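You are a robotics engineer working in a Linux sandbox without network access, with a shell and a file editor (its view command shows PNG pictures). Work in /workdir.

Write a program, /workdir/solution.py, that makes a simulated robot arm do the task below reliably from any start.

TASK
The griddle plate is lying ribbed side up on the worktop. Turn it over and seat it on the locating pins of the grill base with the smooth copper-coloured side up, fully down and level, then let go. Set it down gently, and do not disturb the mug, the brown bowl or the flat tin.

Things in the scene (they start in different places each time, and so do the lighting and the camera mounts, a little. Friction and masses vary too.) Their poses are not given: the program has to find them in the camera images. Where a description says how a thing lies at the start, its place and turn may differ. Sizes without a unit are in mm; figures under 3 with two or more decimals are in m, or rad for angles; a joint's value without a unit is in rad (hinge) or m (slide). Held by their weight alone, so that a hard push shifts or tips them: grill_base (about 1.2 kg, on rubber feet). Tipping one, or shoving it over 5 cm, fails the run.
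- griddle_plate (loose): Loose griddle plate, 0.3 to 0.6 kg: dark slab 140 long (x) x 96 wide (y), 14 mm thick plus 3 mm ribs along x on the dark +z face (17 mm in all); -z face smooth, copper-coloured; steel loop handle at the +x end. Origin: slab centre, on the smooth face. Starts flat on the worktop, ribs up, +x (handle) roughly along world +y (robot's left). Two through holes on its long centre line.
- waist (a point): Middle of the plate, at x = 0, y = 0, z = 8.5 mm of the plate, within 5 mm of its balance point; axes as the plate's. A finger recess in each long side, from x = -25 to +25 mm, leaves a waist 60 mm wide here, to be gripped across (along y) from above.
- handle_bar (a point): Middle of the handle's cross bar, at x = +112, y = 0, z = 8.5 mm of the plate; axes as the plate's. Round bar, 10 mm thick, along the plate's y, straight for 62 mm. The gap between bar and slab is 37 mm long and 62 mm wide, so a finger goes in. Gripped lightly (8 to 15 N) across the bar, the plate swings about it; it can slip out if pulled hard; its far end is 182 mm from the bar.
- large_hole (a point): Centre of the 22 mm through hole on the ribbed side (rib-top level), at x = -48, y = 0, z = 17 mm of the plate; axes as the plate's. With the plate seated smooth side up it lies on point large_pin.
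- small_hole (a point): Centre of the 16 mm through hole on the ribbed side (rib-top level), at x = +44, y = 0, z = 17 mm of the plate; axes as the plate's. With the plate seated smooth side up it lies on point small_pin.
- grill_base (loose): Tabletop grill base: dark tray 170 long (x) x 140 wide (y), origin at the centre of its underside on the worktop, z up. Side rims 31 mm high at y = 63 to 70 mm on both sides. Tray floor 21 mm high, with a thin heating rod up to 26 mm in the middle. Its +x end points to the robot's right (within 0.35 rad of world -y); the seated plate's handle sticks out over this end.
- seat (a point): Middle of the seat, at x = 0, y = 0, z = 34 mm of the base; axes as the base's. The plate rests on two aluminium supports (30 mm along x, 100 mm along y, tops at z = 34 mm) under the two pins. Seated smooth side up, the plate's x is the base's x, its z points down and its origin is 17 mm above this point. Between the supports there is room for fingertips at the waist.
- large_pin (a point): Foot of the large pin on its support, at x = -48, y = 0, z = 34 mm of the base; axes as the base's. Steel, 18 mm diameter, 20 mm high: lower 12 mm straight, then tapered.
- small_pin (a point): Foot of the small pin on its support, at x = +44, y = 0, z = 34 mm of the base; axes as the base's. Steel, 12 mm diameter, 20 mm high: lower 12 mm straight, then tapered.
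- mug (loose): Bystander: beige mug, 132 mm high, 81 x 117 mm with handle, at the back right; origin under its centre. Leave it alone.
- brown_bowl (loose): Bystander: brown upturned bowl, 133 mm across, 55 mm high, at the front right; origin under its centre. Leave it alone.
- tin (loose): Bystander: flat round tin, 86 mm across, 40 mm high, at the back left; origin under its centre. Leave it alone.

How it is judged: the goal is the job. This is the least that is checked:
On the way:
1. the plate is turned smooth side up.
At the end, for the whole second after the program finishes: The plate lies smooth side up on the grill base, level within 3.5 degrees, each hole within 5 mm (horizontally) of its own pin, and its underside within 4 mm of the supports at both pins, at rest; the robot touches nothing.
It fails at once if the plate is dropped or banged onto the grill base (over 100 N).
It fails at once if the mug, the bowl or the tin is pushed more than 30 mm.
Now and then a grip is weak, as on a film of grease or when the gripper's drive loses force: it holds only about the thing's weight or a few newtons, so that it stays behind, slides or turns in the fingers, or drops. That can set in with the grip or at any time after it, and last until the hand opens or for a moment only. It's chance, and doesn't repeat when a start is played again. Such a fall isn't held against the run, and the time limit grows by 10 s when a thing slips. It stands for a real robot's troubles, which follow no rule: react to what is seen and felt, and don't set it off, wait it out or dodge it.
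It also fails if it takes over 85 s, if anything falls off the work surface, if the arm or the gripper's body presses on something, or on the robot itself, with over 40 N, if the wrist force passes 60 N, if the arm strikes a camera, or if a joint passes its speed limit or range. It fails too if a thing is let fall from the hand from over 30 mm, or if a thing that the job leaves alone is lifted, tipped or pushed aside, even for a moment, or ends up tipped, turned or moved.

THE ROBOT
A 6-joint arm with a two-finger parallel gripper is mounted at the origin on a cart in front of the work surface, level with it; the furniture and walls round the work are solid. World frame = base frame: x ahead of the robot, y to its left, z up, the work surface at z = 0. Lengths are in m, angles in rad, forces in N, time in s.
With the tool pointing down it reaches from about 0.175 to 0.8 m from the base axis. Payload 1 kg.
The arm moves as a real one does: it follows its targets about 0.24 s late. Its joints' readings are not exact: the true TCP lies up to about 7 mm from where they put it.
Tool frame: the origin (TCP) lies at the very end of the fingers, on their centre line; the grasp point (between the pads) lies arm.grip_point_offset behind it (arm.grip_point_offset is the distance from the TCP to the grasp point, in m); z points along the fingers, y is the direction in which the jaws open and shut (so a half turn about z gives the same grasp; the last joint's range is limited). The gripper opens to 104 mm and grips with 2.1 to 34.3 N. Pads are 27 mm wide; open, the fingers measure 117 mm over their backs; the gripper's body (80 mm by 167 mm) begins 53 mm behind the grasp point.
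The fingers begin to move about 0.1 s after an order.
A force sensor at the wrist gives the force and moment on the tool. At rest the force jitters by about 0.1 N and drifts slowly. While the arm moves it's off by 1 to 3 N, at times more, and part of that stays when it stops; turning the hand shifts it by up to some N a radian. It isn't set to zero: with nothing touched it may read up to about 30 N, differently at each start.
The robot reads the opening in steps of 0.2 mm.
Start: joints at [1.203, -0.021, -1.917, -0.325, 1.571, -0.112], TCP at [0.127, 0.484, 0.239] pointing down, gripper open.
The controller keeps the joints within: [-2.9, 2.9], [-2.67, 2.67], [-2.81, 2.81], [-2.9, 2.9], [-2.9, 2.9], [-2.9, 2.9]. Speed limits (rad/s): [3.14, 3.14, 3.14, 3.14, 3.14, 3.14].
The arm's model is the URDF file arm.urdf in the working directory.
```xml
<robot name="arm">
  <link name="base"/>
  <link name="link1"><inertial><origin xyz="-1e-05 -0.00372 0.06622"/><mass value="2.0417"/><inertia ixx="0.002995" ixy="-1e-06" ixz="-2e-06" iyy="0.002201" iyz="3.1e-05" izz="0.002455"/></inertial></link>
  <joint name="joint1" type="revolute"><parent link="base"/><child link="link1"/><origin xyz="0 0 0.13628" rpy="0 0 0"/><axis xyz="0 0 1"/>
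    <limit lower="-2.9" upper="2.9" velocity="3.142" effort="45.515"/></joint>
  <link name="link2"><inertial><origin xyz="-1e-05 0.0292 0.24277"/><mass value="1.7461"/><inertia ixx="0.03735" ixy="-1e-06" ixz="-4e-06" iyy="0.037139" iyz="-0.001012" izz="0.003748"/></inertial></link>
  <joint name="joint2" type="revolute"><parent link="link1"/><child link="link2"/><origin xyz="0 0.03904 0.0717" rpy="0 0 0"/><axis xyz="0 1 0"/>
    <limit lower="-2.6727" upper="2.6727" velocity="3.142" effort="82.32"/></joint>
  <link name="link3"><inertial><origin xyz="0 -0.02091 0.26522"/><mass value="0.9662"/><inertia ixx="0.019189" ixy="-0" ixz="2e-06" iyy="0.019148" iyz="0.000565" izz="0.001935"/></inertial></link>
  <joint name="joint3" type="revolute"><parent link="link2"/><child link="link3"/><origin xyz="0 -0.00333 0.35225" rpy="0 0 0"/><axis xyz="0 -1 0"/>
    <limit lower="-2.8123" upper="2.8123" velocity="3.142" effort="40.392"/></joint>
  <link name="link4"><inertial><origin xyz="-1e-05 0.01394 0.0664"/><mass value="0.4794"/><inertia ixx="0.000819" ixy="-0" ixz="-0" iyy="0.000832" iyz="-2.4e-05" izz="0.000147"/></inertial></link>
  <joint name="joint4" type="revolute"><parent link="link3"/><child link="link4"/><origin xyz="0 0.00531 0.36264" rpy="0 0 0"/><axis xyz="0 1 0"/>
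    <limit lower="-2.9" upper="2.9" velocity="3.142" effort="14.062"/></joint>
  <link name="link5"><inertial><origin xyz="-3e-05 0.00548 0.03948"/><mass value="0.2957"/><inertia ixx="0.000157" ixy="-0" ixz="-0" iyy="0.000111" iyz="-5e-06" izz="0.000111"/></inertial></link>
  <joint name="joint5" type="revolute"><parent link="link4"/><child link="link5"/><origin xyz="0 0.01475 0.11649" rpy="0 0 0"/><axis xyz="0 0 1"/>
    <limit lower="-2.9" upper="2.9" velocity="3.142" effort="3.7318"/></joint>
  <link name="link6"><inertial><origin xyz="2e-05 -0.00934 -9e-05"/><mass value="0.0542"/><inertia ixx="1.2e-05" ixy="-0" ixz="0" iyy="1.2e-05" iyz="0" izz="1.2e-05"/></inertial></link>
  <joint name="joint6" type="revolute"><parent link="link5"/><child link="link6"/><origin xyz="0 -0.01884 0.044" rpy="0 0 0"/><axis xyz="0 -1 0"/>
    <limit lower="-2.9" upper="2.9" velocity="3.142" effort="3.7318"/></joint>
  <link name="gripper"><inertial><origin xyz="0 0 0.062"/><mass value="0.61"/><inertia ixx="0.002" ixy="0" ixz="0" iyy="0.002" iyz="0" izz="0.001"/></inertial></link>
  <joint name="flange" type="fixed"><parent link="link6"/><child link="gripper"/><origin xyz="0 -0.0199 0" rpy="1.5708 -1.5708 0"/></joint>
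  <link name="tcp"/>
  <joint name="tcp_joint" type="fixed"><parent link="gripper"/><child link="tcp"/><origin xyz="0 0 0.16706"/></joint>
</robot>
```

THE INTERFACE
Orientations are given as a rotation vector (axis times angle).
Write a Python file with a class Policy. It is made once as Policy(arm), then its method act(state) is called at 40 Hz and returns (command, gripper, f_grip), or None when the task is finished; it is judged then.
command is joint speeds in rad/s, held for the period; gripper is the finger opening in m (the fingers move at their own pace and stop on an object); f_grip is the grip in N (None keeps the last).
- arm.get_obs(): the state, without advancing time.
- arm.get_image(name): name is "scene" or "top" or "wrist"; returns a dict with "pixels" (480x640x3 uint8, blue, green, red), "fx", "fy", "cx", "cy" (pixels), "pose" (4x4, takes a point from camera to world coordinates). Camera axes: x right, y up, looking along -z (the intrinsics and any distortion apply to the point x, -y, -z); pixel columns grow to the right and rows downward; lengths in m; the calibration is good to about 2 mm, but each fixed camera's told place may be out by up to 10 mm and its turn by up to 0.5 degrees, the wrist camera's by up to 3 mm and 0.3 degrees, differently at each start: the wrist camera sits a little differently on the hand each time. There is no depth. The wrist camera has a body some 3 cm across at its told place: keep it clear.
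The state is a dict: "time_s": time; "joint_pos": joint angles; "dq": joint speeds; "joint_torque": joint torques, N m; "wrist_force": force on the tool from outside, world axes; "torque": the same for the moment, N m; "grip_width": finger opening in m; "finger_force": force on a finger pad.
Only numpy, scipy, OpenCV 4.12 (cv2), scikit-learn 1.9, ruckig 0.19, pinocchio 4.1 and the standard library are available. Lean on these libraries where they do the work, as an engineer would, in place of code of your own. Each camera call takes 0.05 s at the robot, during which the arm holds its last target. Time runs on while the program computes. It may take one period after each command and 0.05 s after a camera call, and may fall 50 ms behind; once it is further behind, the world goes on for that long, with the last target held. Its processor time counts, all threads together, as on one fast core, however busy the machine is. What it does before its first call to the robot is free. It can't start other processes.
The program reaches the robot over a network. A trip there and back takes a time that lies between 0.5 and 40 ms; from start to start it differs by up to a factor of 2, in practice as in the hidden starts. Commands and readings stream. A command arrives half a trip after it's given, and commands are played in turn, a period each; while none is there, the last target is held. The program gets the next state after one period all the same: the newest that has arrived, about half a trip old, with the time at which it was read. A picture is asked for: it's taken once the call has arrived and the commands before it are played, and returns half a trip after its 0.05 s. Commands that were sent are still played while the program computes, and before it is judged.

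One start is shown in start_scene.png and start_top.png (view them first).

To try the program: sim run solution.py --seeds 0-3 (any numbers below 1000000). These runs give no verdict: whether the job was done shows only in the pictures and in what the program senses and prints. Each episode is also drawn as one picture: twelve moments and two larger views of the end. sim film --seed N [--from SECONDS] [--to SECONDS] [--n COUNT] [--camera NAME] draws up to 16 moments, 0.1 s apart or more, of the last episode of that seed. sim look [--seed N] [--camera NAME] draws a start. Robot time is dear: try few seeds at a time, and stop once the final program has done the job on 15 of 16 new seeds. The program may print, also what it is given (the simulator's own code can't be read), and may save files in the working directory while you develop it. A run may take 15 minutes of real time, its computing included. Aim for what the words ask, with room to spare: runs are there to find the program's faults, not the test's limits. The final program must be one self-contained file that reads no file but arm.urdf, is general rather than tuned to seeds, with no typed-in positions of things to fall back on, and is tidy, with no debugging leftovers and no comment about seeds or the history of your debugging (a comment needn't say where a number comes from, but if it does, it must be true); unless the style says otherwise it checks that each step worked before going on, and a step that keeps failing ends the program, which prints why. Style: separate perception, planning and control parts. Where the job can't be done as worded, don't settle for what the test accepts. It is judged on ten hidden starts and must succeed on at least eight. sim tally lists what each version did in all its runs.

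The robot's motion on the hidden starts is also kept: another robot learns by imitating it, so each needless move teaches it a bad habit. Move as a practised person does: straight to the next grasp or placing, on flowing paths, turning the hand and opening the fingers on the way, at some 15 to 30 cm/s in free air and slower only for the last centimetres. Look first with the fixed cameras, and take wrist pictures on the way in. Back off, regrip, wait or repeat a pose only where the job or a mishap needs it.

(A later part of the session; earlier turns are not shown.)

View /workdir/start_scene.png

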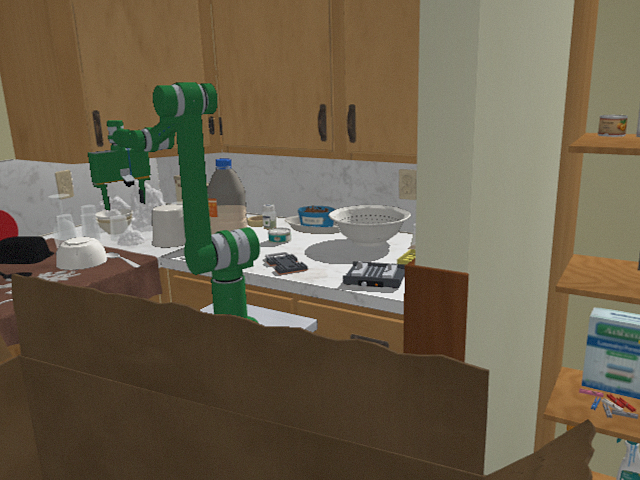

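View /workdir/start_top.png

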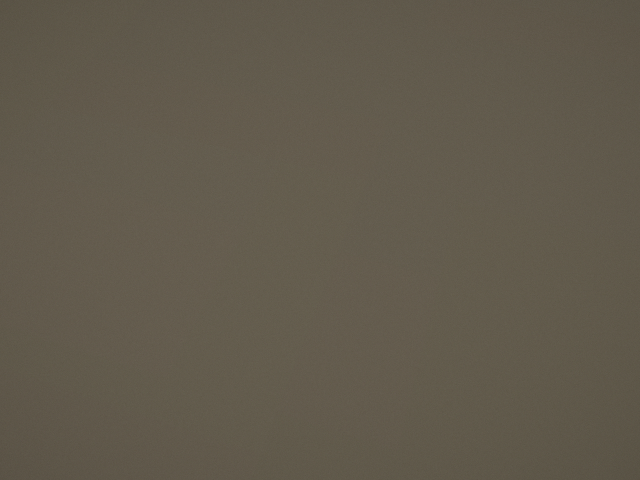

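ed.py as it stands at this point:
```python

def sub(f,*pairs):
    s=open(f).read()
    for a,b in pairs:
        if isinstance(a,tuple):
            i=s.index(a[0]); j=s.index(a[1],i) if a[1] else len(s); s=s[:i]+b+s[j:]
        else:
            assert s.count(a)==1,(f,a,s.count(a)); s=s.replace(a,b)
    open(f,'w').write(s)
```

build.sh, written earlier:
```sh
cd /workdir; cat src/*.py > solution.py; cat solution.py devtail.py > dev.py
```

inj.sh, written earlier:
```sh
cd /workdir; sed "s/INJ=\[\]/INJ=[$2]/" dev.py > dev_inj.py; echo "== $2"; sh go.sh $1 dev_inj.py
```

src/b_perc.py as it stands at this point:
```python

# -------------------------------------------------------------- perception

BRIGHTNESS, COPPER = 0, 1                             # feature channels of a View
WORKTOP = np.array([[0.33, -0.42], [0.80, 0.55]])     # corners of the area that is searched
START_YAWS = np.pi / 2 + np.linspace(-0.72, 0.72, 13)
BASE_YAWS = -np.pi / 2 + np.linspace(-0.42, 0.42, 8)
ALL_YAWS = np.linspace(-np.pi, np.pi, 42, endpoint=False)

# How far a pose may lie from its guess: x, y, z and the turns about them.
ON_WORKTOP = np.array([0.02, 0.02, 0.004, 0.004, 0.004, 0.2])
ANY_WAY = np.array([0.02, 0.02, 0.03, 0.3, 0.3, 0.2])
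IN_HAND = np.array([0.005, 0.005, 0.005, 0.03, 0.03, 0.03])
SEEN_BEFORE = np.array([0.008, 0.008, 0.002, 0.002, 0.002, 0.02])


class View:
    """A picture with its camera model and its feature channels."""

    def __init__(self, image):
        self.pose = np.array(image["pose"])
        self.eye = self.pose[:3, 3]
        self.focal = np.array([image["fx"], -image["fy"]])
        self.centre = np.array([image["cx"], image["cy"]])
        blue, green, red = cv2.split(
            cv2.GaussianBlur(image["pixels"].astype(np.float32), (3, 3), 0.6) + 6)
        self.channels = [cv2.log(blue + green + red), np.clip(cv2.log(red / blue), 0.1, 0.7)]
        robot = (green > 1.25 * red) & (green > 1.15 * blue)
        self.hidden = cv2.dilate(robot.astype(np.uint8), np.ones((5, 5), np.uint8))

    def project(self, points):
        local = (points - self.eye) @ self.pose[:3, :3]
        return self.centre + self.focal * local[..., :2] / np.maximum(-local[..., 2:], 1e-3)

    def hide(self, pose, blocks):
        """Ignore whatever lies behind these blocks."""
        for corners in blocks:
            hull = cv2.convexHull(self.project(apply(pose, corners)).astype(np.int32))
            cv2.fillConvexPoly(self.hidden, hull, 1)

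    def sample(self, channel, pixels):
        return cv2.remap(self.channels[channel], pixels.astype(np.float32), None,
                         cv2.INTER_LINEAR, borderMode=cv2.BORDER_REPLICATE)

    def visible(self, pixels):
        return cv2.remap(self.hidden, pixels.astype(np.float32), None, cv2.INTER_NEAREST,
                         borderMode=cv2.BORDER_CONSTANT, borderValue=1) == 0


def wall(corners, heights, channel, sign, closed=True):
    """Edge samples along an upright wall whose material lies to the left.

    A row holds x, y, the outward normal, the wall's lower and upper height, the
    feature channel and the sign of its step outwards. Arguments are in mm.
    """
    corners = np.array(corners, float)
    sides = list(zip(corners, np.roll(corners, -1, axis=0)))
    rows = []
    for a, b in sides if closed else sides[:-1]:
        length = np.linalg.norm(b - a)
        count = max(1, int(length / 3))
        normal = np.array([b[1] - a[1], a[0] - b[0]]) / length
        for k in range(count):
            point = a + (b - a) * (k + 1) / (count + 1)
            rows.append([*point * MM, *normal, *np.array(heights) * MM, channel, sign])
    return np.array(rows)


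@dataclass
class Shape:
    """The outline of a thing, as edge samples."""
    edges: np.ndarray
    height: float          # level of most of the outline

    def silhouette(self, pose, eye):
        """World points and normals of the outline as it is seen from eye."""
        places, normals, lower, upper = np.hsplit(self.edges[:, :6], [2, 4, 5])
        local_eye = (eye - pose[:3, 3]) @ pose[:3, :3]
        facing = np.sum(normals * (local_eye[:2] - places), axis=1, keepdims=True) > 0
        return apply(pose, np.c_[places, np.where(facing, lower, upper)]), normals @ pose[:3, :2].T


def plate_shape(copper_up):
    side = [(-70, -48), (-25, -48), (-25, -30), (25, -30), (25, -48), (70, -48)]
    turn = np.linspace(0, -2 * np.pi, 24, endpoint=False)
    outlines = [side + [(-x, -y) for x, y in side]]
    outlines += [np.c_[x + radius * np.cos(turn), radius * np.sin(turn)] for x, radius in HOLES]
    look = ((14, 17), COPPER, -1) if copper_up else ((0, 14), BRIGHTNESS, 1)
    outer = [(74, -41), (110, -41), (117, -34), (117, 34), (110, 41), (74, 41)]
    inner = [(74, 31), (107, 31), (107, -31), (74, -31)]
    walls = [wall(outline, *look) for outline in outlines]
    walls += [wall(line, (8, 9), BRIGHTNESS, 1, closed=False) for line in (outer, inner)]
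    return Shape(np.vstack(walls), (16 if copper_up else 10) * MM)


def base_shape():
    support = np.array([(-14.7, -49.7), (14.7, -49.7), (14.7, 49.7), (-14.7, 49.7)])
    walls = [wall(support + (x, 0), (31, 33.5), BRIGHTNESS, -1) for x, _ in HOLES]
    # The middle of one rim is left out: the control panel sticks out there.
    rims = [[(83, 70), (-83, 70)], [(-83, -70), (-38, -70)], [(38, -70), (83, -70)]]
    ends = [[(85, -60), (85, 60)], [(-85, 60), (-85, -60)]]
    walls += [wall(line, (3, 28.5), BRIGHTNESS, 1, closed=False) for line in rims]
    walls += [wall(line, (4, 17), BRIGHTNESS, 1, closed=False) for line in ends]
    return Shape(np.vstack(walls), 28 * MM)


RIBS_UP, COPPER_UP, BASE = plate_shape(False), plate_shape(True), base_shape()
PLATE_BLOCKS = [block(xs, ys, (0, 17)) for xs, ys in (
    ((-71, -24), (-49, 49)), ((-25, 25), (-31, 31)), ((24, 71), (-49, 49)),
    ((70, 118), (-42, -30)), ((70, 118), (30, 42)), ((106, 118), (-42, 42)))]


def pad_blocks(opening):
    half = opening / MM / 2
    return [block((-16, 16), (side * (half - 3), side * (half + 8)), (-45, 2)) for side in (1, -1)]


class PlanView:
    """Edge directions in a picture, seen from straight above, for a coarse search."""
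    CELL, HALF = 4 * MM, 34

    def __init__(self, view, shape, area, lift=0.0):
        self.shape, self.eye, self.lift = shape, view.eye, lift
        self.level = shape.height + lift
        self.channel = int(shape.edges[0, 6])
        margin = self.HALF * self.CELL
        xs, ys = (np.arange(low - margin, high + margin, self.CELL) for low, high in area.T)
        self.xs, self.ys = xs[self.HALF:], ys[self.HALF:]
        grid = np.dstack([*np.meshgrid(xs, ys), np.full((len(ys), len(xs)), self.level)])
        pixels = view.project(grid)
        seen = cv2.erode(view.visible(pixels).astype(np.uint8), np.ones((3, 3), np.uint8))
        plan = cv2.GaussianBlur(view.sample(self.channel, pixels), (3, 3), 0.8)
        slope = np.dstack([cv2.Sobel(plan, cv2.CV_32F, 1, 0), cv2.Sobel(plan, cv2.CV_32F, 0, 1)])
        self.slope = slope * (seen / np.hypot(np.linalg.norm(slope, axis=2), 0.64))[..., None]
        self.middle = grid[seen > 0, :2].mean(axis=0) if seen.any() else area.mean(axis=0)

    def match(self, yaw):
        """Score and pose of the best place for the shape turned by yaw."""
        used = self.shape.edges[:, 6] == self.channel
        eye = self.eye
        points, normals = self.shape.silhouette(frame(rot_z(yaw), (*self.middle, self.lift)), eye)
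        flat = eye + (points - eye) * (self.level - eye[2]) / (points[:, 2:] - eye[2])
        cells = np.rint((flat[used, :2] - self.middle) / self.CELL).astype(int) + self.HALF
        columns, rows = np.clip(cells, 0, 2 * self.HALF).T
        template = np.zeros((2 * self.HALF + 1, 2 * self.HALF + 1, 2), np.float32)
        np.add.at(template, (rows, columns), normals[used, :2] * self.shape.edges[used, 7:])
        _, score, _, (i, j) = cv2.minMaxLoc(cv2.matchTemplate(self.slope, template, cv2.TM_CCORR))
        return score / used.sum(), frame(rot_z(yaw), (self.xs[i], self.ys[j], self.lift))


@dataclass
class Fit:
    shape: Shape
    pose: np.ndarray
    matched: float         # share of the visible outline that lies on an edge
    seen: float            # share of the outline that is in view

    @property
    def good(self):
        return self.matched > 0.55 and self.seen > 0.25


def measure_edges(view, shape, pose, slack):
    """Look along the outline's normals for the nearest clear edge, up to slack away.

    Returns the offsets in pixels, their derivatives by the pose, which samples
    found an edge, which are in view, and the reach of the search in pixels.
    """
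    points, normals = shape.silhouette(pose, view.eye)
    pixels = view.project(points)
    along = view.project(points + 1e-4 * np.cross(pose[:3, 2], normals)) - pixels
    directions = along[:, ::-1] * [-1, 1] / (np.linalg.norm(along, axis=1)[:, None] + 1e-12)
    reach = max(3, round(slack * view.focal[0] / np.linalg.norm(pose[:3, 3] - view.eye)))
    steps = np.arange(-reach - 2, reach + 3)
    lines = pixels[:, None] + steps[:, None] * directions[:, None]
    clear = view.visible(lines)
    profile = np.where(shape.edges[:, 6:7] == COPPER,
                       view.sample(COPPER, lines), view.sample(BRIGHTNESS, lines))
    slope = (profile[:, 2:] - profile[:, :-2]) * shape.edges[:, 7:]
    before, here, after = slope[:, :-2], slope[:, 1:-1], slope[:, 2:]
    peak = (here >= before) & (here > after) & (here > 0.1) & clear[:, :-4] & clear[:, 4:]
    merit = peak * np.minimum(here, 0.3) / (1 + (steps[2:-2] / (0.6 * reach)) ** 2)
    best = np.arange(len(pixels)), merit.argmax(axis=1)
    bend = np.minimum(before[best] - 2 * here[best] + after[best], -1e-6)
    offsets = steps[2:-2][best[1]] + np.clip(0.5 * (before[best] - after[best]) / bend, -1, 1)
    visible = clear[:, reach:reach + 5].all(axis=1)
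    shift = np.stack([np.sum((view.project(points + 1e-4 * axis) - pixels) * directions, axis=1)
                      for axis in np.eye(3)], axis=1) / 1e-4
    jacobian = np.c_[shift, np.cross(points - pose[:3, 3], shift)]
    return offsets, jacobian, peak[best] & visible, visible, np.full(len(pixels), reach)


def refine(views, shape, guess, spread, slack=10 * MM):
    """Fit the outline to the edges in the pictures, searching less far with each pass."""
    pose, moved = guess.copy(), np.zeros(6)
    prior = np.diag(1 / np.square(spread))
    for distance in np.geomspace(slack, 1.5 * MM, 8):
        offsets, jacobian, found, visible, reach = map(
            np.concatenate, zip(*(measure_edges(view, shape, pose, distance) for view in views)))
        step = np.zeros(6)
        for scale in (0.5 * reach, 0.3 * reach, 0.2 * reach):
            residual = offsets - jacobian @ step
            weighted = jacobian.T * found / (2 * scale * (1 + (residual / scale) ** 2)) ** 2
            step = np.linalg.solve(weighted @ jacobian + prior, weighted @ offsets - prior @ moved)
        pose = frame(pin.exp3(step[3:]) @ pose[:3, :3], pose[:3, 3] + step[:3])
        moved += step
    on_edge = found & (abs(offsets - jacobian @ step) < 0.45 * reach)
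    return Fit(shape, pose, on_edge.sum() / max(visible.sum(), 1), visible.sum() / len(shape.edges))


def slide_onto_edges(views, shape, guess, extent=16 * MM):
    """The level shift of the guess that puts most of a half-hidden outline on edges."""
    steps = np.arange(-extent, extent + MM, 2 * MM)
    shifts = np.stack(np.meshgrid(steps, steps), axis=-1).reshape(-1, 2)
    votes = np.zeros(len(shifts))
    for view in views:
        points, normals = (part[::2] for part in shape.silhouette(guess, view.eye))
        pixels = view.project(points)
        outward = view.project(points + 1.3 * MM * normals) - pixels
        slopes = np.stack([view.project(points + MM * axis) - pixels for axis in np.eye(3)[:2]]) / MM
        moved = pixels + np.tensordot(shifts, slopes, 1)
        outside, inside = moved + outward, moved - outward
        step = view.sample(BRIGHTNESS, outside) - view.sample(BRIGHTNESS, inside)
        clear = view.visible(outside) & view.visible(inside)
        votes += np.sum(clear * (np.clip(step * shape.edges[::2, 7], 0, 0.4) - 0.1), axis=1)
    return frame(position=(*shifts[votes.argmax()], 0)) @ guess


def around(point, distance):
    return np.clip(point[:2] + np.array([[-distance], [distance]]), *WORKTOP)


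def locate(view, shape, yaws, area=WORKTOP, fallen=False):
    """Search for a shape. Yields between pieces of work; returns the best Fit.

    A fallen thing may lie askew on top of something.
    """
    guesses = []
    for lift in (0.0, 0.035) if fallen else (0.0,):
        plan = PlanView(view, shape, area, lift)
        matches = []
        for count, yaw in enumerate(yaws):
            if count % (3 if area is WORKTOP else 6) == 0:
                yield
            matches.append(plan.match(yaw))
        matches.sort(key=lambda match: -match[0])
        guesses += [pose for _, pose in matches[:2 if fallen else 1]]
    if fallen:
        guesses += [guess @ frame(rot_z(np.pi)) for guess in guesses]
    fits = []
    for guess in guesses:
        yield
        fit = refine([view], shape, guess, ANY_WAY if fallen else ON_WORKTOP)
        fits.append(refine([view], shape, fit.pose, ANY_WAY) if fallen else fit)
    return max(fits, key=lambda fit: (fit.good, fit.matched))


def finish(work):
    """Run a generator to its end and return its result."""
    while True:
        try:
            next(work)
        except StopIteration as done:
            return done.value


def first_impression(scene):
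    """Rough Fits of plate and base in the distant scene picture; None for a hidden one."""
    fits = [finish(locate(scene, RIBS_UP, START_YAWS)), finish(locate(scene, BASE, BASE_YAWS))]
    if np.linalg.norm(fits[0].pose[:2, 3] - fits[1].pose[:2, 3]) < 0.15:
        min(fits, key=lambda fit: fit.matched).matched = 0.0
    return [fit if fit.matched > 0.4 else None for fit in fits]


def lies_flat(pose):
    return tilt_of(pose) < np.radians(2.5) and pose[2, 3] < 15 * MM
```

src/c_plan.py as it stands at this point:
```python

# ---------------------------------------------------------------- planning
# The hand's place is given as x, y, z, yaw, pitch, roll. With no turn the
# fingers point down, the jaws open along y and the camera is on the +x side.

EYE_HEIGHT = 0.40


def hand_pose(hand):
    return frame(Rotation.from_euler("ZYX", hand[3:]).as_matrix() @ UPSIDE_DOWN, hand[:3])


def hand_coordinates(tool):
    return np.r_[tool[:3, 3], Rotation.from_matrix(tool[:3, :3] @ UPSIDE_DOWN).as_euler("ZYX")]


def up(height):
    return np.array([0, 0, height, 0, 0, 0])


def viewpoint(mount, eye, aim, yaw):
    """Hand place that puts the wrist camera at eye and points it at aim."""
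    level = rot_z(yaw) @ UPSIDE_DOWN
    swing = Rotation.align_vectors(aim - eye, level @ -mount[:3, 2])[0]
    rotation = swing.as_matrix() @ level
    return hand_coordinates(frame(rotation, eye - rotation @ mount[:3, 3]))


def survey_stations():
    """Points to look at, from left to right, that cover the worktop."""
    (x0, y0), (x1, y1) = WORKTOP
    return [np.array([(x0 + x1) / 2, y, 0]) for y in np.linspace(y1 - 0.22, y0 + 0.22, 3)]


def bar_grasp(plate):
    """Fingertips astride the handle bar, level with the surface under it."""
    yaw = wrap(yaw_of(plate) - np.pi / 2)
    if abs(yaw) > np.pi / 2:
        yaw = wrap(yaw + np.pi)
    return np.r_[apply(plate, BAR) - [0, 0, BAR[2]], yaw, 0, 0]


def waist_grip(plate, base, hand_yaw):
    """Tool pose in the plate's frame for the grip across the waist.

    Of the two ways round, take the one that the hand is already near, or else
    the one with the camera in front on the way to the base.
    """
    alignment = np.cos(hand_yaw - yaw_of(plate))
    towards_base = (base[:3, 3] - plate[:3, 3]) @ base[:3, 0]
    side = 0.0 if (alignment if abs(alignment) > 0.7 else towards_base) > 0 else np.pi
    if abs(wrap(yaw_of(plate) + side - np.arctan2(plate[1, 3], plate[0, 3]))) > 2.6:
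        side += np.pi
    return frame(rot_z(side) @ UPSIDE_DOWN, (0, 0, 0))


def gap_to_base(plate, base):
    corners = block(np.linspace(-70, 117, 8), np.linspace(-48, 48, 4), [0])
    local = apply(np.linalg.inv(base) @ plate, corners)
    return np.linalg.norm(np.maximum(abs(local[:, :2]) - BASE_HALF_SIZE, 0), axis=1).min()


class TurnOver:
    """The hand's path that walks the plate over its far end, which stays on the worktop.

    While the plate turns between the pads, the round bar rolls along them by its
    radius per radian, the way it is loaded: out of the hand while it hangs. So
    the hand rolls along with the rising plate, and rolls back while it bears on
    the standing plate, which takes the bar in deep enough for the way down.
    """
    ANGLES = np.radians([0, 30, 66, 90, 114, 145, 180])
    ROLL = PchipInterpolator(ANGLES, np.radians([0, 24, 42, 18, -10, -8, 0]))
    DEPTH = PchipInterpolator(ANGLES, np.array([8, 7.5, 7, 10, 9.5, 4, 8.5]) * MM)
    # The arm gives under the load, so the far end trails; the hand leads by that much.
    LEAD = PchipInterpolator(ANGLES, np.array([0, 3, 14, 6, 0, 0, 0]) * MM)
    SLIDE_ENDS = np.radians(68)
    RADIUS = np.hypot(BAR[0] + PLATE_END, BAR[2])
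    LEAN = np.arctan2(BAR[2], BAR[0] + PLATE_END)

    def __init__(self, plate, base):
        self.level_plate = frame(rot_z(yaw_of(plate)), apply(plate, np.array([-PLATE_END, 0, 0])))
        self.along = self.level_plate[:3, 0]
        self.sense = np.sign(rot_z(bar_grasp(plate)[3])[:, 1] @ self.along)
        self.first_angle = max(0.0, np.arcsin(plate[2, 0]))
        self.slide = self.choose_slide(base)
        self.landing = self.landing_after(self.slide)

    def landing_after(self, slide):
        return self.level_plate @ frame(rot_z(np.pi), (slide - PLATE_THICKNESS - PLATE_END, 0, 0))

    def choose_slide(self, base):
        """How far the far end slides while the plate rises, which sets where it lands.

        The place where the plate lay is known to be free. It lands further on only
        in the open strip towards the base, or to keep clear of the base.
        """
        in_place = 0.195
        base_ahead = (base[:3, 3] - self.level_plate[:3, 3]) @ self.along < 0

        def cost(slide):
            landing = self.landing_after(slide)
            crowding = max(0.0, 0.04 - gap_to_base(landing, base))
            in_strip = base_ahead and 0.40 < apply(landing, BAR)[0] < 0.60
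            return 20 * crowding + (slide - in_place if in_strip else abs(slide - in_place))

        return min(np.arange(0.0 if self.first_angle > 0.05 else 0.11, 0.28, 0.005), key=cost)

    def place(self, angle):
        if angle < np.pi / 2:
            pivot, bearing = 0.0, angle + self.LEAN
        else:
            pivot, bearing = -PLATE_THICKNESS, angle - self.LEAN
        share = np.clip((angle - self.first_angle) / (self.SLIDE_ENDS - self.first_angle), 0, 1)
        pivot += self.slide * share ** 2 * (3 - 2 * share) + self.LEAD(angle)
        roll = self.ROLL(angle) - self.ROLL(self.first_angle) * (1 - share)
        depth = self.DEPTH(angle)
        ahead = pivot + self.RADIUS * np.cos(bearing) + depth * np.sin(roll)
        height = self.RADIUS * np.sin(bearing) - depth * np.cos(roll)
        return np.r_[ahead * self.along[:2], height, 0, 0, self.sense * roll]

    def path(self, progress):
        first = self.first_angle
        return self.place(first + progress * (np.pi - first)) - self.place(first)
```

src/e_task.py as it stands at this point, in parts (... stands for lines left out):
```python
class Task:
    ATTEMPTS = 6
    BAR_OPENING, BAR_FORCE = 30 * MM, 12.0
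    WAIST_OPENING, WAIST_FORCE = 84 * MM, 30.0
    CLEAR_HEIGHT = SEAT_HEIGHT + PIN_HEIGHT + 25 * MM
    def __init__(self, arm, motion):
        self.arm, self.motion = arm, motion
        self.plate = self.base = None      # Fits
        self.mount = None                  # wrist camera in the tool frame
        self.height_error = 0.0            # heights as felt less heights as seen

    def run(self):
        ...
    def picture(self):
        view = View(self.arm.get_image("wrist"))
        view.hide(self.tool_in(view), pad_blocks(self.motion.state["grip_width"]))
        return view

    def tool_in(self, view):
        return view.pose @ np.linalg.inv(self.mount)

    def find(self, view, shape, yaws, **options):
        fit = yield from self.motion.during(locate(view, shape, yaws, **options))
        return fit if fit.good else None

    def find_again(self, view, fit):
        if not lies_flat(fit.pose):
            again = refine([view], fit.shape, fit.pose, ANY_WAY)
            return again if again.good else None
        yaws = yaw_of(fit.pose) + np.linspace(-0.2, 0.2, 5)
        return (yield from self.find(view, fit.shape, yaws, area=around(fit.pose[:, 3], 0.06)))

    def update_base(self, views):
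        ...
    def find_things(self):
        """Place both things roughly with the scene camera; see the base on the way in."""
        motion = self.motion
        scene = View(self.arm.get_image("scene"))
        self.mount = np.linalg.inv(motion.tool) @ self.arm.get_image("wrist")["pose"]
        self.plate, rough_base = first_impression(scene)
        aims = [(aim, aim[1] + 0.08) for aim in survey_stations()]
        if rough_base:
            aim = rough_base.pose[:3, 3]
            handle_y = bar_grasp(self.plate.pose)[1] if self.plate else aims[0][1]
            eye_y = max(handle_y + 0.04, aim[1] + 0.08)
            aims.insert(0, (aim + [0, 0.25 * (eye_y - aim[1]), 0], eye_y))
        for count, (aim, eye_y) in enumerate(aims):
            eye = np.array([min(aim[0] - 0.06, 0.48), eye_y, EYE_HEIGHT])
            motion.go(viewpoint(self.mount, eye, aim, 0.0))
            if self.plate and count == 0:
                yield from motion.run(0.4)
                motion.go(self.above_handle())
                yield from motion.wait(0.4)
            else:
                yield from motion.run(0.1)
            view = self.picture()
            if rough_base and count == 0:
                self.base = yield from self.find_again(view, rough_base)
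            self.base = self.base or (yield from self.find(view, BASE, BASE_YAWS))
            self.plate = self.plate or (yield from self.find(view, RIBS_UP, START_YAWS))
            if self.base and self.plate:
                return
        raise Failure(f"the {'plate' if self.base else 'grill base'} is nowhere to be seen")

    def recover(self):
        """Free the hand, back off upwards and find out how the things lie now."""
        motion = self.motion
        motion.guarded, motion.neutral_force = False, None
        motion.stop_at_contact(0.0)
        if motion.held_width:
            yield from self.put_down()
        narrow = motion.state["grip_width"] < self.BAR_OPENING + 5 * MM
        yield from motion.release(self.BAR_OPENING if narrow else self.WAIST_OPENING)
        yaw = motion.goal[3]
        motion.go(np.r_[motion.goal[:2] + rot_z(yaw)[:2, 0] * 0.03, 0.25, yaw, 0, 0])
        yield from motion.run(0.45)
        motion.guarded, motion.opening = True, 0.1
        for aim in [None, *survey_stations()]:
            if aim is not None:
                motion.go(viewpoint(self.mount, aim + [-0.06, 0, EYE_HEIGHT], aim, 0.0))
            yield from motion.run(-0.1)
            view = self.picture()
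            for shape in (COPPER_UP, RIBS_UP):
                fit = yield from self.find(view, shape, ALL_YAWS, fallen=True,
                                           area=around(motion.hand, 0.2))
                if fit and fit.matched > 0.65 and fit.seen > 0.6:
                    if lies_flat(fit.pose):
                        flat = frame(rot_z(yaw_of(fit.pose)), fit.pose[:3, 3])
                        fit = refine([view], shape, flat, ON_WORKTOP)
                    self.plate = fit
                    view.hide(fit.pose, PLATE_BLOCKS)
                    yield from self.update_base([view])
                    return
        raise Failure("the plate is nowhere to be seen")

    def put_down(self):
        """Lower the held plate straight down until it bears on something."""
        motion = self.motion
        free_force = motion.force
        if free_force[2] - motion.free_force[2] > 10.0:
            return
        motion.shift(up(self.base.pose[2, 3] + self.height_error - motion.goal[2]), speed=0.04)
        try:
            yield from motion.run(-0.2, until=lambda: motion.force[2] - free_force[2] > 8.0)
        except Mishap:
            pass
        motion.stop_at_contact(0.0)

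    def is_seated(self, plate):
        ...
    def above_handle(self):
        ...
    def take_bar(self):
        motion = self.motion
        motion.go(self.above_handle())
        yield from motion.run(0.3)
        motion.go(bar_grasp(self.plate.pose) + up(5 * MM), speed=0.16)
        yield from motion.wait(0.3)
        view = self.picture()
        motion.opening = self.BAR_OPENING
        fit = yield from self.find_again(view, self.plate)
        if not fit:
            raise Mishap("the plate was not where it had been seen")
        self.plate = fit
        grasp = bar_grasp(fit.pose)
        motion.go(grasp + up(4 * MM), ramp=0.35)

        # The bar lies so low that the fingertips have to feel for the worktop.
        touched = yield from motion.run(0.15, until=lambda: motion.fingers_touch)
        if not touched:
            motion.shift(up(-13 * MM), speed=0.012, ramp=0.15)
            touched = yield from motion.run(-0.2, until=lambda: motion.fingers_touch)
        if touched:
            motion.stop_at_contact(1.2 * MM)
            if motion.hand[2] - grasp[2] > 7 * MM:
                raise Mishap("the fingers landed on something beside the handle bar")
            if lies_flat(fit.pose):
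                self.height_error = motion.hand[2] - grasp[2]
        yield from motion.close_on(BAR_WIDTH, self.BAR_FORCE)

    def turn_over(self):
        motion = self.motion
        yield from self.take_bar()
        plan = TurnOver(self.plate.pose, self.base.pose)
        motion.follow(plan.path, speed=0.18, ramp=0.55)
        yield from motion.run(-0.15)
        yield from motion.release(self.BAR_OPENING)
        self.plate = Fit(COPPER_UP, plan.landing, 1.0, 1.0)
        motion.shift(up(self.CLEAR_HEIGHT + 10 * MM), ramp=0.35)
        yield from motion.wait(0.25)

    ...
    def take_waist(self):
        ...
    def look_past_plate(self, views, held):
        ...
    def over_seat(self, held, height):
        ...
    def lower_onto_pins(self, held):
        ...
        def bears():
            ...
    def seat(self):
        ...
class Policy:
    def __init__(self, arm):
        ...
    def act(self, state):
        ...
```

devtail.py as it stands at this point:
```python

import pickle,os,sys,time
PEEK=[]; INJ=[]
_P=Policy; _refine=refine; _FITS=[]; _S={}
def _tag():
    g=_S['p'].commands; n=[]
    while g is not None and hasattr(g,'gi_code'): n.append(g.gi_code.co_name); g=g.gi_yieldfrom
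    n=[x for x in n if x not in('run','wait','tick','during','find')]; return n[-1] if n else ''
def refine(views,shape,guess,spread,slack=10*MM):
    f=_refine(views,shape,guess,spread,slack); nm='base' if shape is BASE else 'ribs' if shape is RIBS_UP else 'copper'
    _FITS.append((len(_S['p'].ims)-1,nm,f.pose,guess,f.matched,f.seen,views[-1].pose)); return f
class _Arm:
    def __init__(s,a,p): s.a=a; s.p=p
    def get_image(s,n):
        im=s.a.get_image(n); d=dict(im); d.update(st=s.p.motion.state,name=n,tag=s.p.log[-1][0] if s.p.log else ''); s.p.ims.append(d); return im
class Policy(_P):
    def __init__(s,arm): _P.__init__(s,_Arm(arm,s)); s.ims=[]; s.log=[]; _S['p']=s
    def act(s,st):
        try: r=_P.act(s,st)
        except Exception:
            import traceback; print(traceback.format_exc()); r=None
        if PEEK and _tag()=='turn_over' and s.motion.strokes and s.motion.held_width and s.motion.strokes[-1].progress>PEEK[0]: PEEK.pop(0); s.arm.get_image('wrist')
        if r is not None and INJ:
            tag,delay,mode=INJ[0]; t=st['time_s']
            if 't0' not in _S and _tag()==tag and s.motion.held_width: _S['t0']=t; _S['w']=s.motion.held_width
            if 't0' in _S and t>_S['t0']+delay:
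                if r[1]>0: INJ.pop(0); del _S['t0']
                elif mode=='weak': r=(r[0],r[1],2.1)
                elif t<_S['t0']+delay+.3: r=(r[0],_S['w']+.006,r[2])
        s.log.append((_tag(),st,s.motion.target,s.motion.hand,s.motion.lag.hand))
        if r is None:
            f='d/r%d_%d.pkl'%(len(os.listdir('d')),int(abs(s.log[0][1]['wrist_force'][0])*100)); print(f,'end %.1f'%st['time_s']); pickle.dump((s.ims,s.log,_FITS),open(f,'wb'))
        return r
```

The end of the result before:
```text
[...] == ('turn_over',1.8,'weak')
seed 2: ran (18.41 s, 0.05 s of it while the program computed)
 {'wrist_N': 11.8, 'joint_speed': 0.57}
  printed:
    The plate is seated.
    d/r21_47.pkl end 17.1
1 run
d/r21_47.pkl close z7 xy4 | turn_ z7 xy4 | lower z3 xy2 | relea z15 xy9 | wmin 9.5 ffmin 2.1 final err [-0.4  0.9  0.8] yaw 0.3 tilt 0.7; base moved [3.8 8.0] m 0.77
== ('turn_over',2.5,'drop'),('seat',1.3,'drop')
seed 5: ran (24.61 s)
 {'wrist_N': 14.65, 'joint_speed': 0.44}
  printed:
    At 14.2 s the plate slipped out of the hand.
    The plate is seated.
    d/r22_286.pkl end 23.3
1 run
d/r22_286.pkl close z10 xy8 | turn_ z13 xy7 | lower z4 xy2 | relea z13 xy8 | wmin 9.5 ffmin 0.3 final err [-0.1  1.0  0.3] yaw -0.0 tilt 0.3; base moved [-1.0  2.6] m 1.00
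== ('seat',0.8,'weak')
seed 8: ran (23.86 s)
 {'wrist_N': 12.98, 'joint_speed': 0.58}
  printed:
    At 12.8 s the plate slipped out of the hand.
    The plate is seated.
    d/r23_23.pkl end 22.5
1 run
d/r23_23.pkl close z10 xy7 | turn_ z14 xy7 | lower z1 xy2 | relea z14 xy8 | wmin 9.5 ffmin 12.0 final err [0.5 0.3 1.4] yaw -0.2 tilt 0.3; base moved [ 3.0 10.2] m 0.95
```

```bash
cd /workdir; python3 show.py d/r22_286.pkl d/r20_581.pkl | cut -c1-150
```

View /workdir/t.png

```text
d/r22_286.pkl
  0  0.00 scene               ribs     499.4  -103.0  -1.8 yaw   82.70 tilt  0.08  0.08 m 0.73 s 1.00 moved [ 5.4  5.0 -1.8]
  0  0.00 scene               base     499.0   153.1  -2.1 yaw -108.83 tilt  0.08  0.05 m 0.83 s 1.00 moved [ 5.0  5.1 -2.1]
  2  1.98 wrist  find_things  base     507.7   152.9  -5.8 yaw -107.50 tilt  0.14  0.02 m 1.00 s 0.97 moved [ 0.7 -0.1 -5.8]
  3  2.95 wrist  take_bar     ribs     506.1  -100.5  -5.4 yaw   79.36 tilt  0.02 -0.05 m 0.91 s 1.00 moved [-1.3 -1.6 -5.4]
  4 10.72 wrist  take_waist   copper   509.8   -62.9  -5.8 yaw -100.86 tilt  0.07 -0.09 m 0.99 s 0.91 moved [ 0.6  0.3 -5.8]
  5 13.80 wrist  seat         copper   509.7    97.6  61.3 yaw -105.98 tilt  0.18 -0.27 m 1.00 s 0.33 moved [  0.1  -0.6 -13.6]
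  5 13.80 wrist  seat         base     506.0   156.0  -5.3 yaw -107.64 tilt  0.15  0.02 m 1.00 s 0.23 moved [ 0.4 -0.9  0.4]
  6 15.57 wrist  recover      base     506.6   155.3  -6.6 yaw -107.44 tilt  0.16  0.04 m 1.00 s 0.66 moved [ 0.6 -0.7 -1.3]
  6 15.57 wrist  recover      copper   505.8   105.7  41.3 yaw -144.49 tilt  4.53 -30.66 m 0.72 s 0.98 moved [0.1 0.2 0.5]
  6 15.57 wrist  recover      copper   505.0   103.9  37.5 yaw -144.85 tilt  5.23 -29.58 m 0.66 s 0.98 moved [ 3.4 18.6 15.9]
  6 15.57 wrist  recover      base     506.6   155.3  -6.6 yaw -107.44 tilt  0.16  0.04 m 1.00 s 0.66 moved [ 0.6 -0.7 -1.3]
  7 17.25 wrist  take_waist   copper   505.9   105.2  39.9 yaw -144.58 tilt  4.61 -30.83 m 0.98 s 0.79 moved [ 0.1 -0.6 -1.3]
  8 20.02 wrist  seat         copper   506.2   137.8  70.4 yaw -120.78 tilt  5.55 -10.41 m 1.00 s 0.31 moved [ 1.0 -0.7 -1.4]
  8 20.02 wrist  seat         base     506.9   155.8  -6.3 yaw -107.46 tilt  0.17  0.02 m 0.97 s 0.35 moved [0.3 0.6 0.2]
  9 20.56 wrist  seat         copper   508.2   156.4  64.0 yaw -107.96 tilt  0.16 -0.54 m 1.00 s 0.31 moved [0.0 0.0 0.0]
  9 20.56 wrist  seat         base     506.7   155.5  -5.2 yaw -107.41 tilt  0.19 -0.01 m 1.00 s 0.61 moved [-0.2 -0.3  1.1]
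 10 23.26 wrist  seat         copper   507.8   155.3  29.1 yaw -107.41 tilt  0.50 -0.14 m 1.00 s 0.74 moved [ 1.0 -0.2  0.3]
d/r20_581.pkl
  0  0.00 scene               ribs     456.7  -112.2  -2.8 yaw   81.46 tilt  0.10  0.12 m 0.66 s 1.00 moved [10.7  7.8 -2.8]
  0  0.00 scene               base     506.5   142.8   0.6 yaw -104.06 tilt  0.02 -0.00 m 0.80 s 1.00 moved [0.5 2.8 0.6]
  2  2.09 wrist  find_things  base     512.0   143.9  -5.3 yaw -102.76 tilt  0.13  0.07 m 1.00 s 0.97 moved [ 1.5 -3.0 -5.3]
  3  3.02 wrist  take_bar     ribs     452.4  -116.4  -3.3 yaw   80.30 tilt  0.06 -0.14 m 0.86 s 1.00 moved [-4.3 -0.2 -3.3]
  4  8.07 wrist  recover      ribs     472.8    32.9  14.0 yaw   78.92 tilt -2.38 -14.45 m 0.64 s 1.00 moved [ -5.2   2.3 -21.0]
  4  8.07 wrist  recover      ribs     472.8    32.9  14.0 yaw   78.91 tilt -2.39 -14.47 m 0.64 s 1.00 moved [-0.0  0.0 -0.0]
  4  8.07 wrist  recover      ribs     481.2    35.9  40.6 yaw -103.10 tilt  9.18 -1.30 m 0.21 s 0.93 moved [-0.8 -2.8  5.6]
  4  8.07 wrist  recover      ribs     480.9    36.1  40.8 yaw -103.51 tilt 11.37 -3.61 m 0.22 s 0.93 moved [-0.3  0.2  0.2]
  5 10.92 wrist  recover      ribs     510.7   152.2  31.9 yaw  172.69 tilt  6.48 -12.65 m 0.37 s 0.55 moved [-0.7  2.0  3.1]
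  5 10.92 wrist  recover      ribs     510.7   152.2  31.9 yaw  172.69 tilt  6.48 -12.65 m 0.37 s 0.55 moved [-0.7  2.0  3.1]
  5 10.92 wrist  recover      ribs     511.4   150.2  28.8 yaw  170.67 tilt  7.95 -8.49 m 0.31 s 0.54 moved [-2.6 -4.5 -6.2]
  5 10.92 wrist  recover      ribs     510.7   152.2  31.9 yaw  172.69 tilt  6.48 -12.65 m 0.37 s 0.55 moved [-0.7  2.0  3.1]
  6 13.57 wrist  recover      ribs     472.9    31.2  13.5 yaw -101.25 tilt -0.92 -15.47 m 0.56 s 0.53 moved [-0.3  0.3 -0.7]
  6 13.57 wrist  recover      ribs     472.9    31.2  13.5 yaw -101.24 tilt -0.93 -15.42 m 0.56 s 0.53 moved [0.7 1.0 1.5]
  6 13.57 wrist  recover      ribs     472.3    30.2  12.0 yaw  -99.64 tilt  2.02 -8.27 m 0.42 s 0.57 moved [ -1.7  -7.7 -23.0]
  6 13.57 wrist  recover      ribs     472.9    31.2  13.5 yaw -101.24 tilt -0.93 -15.42 m 0.56 s 0.53 moved [0.7 1.0 1.5]
  7 16.23 wrist  recover      copper   693.5  -192.0   4.1 yaw    2.46 tilt  0.73 -0.24 m 0.28 s 0.59 moved [-4.5 -0.2  4.1]
  7 16.23 wrist  recover      copper   693.1  -192.0   4.1 yaw    2.51 tilt  1.30 -0.30 m 0.28 s 0.59 moved [-0.4  0.0  0.0]
  7 16.23 wrist  recover      ribs     564.6  -213.6  25.9 yaw  179.51 tilt  3.37  4.80 m 0.12 s 0.97 moved [ 2.6 -6.0 -9.1]
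  7 16.23 wrist  recover      ribs     566.3  -213.3  22.4 yaw  179.68 tilt  4.88  4.36 m 0.12 s 0.97 moved [ 1.7  0.2 -3.5]
```

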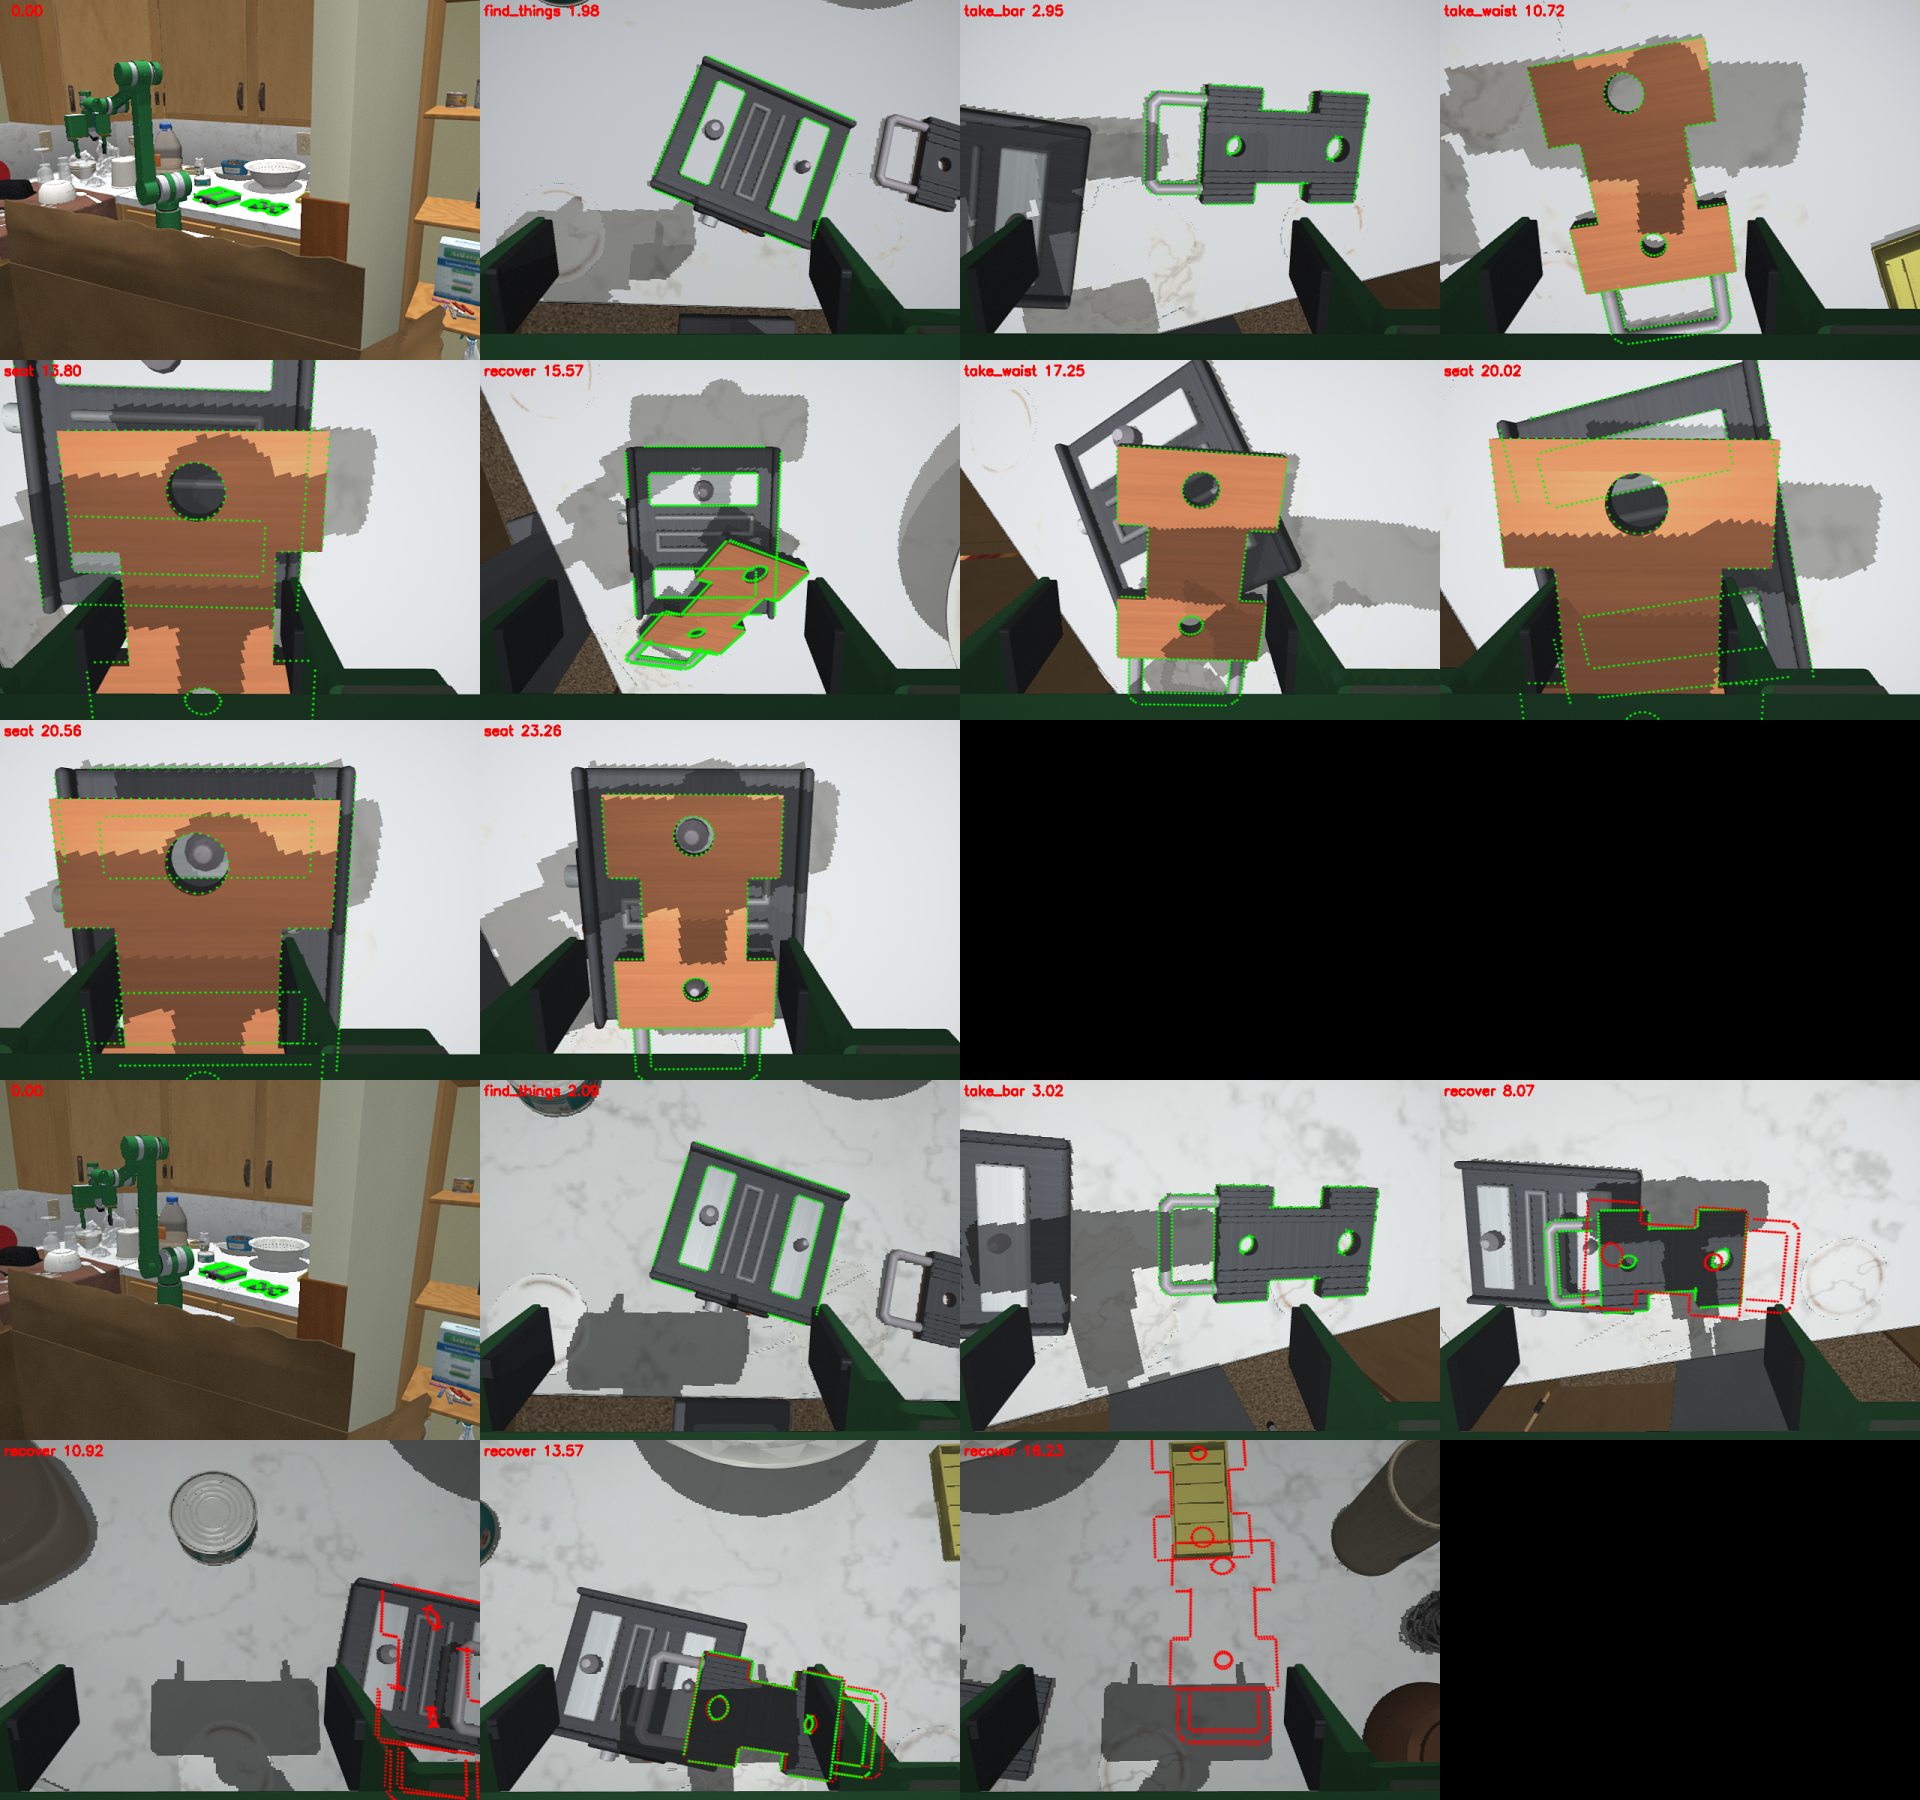

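```bash
cd /workdir; python3 - <<'E'
from ed import sub
sub('src/b_perc.py',
('def wall(corners, heights, channel, sign, closed=True):','def wall(corners, heights, channel, sign, closed=True, grey=False):'),
('''    feature channel and the sign of its step outwards. Arguments are in mm.''','''    feature channel, the sign of its step outwards on the worktop, and whether it
    is mid grey, so that the sign turns over a dark thing. Arguments are in mm.'''),
('channel, sign])','channel, sign, grey])'),
('wall(line, (8, 9), BRIGHTNESS, 1, closed=False)','wall(line, (8, 9), BRIGHTNESS, 1, closed=False, grey=True)'),
('self.shape.edges[used, 7:])','self.shape.edges[used, 7:8])'),
('''    slope = (profile[:, 2:] - profile[:, :-2]) * shape.edges[:, 7:]
''','''    slope = (profile[:, 2:] - profile[:, :-2]) * shape.edges[:, 7:8]
    if not lies_flat(pose):
        slope = np.where(shape.edges[:, 8:] > 0, abs(slope), slope)
'''),
(('def lies_flat(',None),''),
('''        return self.matched > 0.55 and self.seen > 0.25
''','''        return self.matched > 0.55 and self.seen > 0.25

    @property
    def support(self):
        return self.matched * self.seen
'''),
('key=lambda fit: (fit.good, fit.matched))','key=lambda fit: fit.support)'))
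sub('src/a_head.py',('def wrap(','''def lies_flat(pose):
    return tilt_of(pose) < np.radians(2.5) and pose[2, 3] < 15 * MM


def wrap('''))
sub('src/c_plan.py',('0.40 < apply(landing, BAR)[0] < 0.60','STRIP[0] < apply(landing, BAR)[0] < STRIP[1]'),
('np.arange(0.0 if self.first_angle > 0.05 else 0.11, 0.28, 0.005)','np.arange(0.03, 0.28, 0.005)'),
('EYE_HEIGHT = 0.40\n','EYE_HEIGHT = 0.40\nSTRIP = (0.40, 0.57)       # x range clear of the worktop\'s front edge and of the things at the back\n'))
sub('src/e_task.py',
('            return again if again.good else None','            return again if again.support > 0.3 else None'),
(('            view = self.picture()\n            for shape in (COPPER_UP','    def put_down'),'''            if (yield from self.find_fallen_plate(self.picture())):
                return
        raise Failure("the plate is nowhere to be seen")

    def find_fallen_plate(self, view):
        area = around(self.motion.hand, 0.2)
        for shape, needed in ((COPPER_UP, 0.5), (RIBS_UP, 0.42)):
            fit = yield from self.motion.during(locate(view, shape, ALL_YAWS, area, fallen=True))
            if fit.support > needed:
                if lies_flat(fit.pose):
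                    flat = frame(rot_z(yaw_of(fit.pose)), fit.pose[:3, 3])
                    fit = refine([view], shape, flat, ON_WORKTOP)
                self.plate = fit
                view.hide(fit.pose, PLATE_BLOCKS)
                yield from self.update_base([view])
                return True
        return False

'''),
('def find(self, view, shape, yaws, **options):','def find(self, view, shape, yaws, area=WORKTOP):'),('yaws, **options))','yaws, area))'),
(('        grasp = bar_grasp(fit.pose)\n','    def turn_over'),'''        grasp = bar_grasp(fit.pose) + up(self.height_error)
        motion.go(grasp + up(4 * MM), ramp=0.35)

        # On the worktop the bar lies so low that the fingertips have to feel their way down.
        flat = lies_flat(fit.pose)
        touched = yield from motion.run(0.15, until=lambda: motion.fingers_touch)
        if not touched:
            motion.shift(up(-14 * MM if flat else -7 * MM), speed=0.012, ramp=0.15)
            touched = yield from motion.run(-0.2, until=lambda: motion.fingers_touch)
        if touched:
            motion.stop_at_contact(1.2 * MM)
            if motion.hand[2] - grasp[2] > 7 * MM:
                raise Mishap("the fingers landed on something beside the handle bar")
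        if flat:
            self.height_error += motion.hand[2] - grasp[2]
            self.lowest = motion.goal[2]
        yield from motion.close_on(BAR_WIDTH, self.BAR_FORCE)

'''),
('''        motion.follow(plan.path, speed=0.18, ramp=0.55)
''','''        motion.follow(plan.path, speed=0.18, ramp=0.55)
        motion.shift(up(self.lowest - motion.goal[2]), ramp=1.0)
'''),
('        self.height_error = 0.0            # heights as felt less heights as seen\n','        self.height_error = 0.0            # heights as felt less heights as seen\n        self.lowest = 0.0                  # target height at which the fingertips clear the worktop\n'))
sub('src/c_plan.py',('10, 9.5, 4, 8.5]','10, 9.5, 4, 8]'),
("        self.level_plate = frame(rot_z(yaw_of(plate)), apply(plate, np.array([-PLATE_END, 0, 0])))","        self.far_end = frame(rot_z(yaw_of(plate)), apply(plate, np.array([-PLATE_END, 0, 0])))"))
s=open('src/c_plan.py').read().replace('level_plate','far_end'); open('src/c_plan.py','w').write(s)
sub('devtail.py',("t<_S['t0']+delay+.3: r=(r[0],_S['w']+.006,r[2])","t<_S['t0']+delay+.4: r=(r[0],_S['w']+.006,r[2])"))
E
sh build.sh; sh inj.sh 3,6 "('turn_over',1.3,'drop')"; sh inj.sh 1 "('turn_over',2.9,'drop'),('seat',1.1,'drop')"; sh inj.sh 0 "('turn_over',0.0,'weak'),('seat',2.4,'drop')"
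```

```text
== ('turn_over',1.3,'drop')
seed 3: ran (35.21 s)
 {'wrist_N': 50.99, 'joint_speed': 0.45}
  printed:
    At 7.0 s the plate slipped out of the hand.
    At 11.5 s the fingers landed on something beside the handle bar.
    At 16.7 s the fingers landed on something beside the handle bar.
    The plate is seated.
    d/r24_581.pkl end 33.9
seed 6: ran (46.23 s)
 {'wrist_N': 34.68, 'joint_speed': 0.57}
  printed:
    At 7.1 s the plate slipped out of the hand.
    At 11.6 s the fingers landed on something beside the handle bar.
    At 16.1 s the fingers landed on something beside the handle bar.
    At 20.6 s the fingers landed on something beside the handle bar.
    At 26.8 s the plate slipped out of the hand.
    The plate is seated.
    d/r25_648.pkl end 44.9
2 run
d/r24_581.pkl close z14 xy10 | turn_ z5 xy6 | lower z2 xy1 | relea z16 xy11 | wmin 5.7 ffmin 0.0 final err [-0.3 -0.9  0.5] yaw 0.1 tilt 0.7; base moved [ 0.1 -0.2] m 0.94
d/r25_648.pkl close z6 xy5 | turn_ z11 xy4 | lower z3 xy1 | relea z11 xy6 | wmin 5.2 ffmin 0.0 final err [-0.4  0.6  0.8] yaw -0.1 tilt 0.4; base moved [1.6 8.9] m 0.99
== ('turn_over',2.9,'drop'),('seat',1.1,'drop')
seed 1: ran (31.93 s)
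 {'wrist_N': 12.64, 'joint_speed': 0.44}
  printed:
    At 6.0 s the plate slipped out of the hand.
    At 20.8 s the plate slipped out of the hand.
    The plate is seated.
    d/r26_186.pkl end 30.6
1 run
d/r26_186.pkl close z12 xy8 | turn_ z11 xy5 | lower z5 xy3 | relea z12 xy7 | wmin 6.1 ffmin 0.1 final err [-0.6  1.4  1.8] yaw 0.0 tilt 0.6; base moved [ 0.2 -3.7] m 0.81
== ('turn_over',0.0,'weak'),('seat',2.4,'drop')
seed 0: ran (18.76 s)
 {'wrist_N': 6.27, 'joint_speed': 0.57}
  printed:
    At 15.4 s the plate slipped out of the hand.
    The plate is seated.
    d/r27_637.pkl end 17.5
1 run
d/r27_637.pkl close z6 xy4 | turn_ z6 xy3 | lower z4 xy1 | relea z15 xy10 | wmin 9.5 ffmin 2.1 final err [0.9 1.5 1.0] yaw -0.0 tilt 0.6; base moved [1.4 8.7] m 0.99
```

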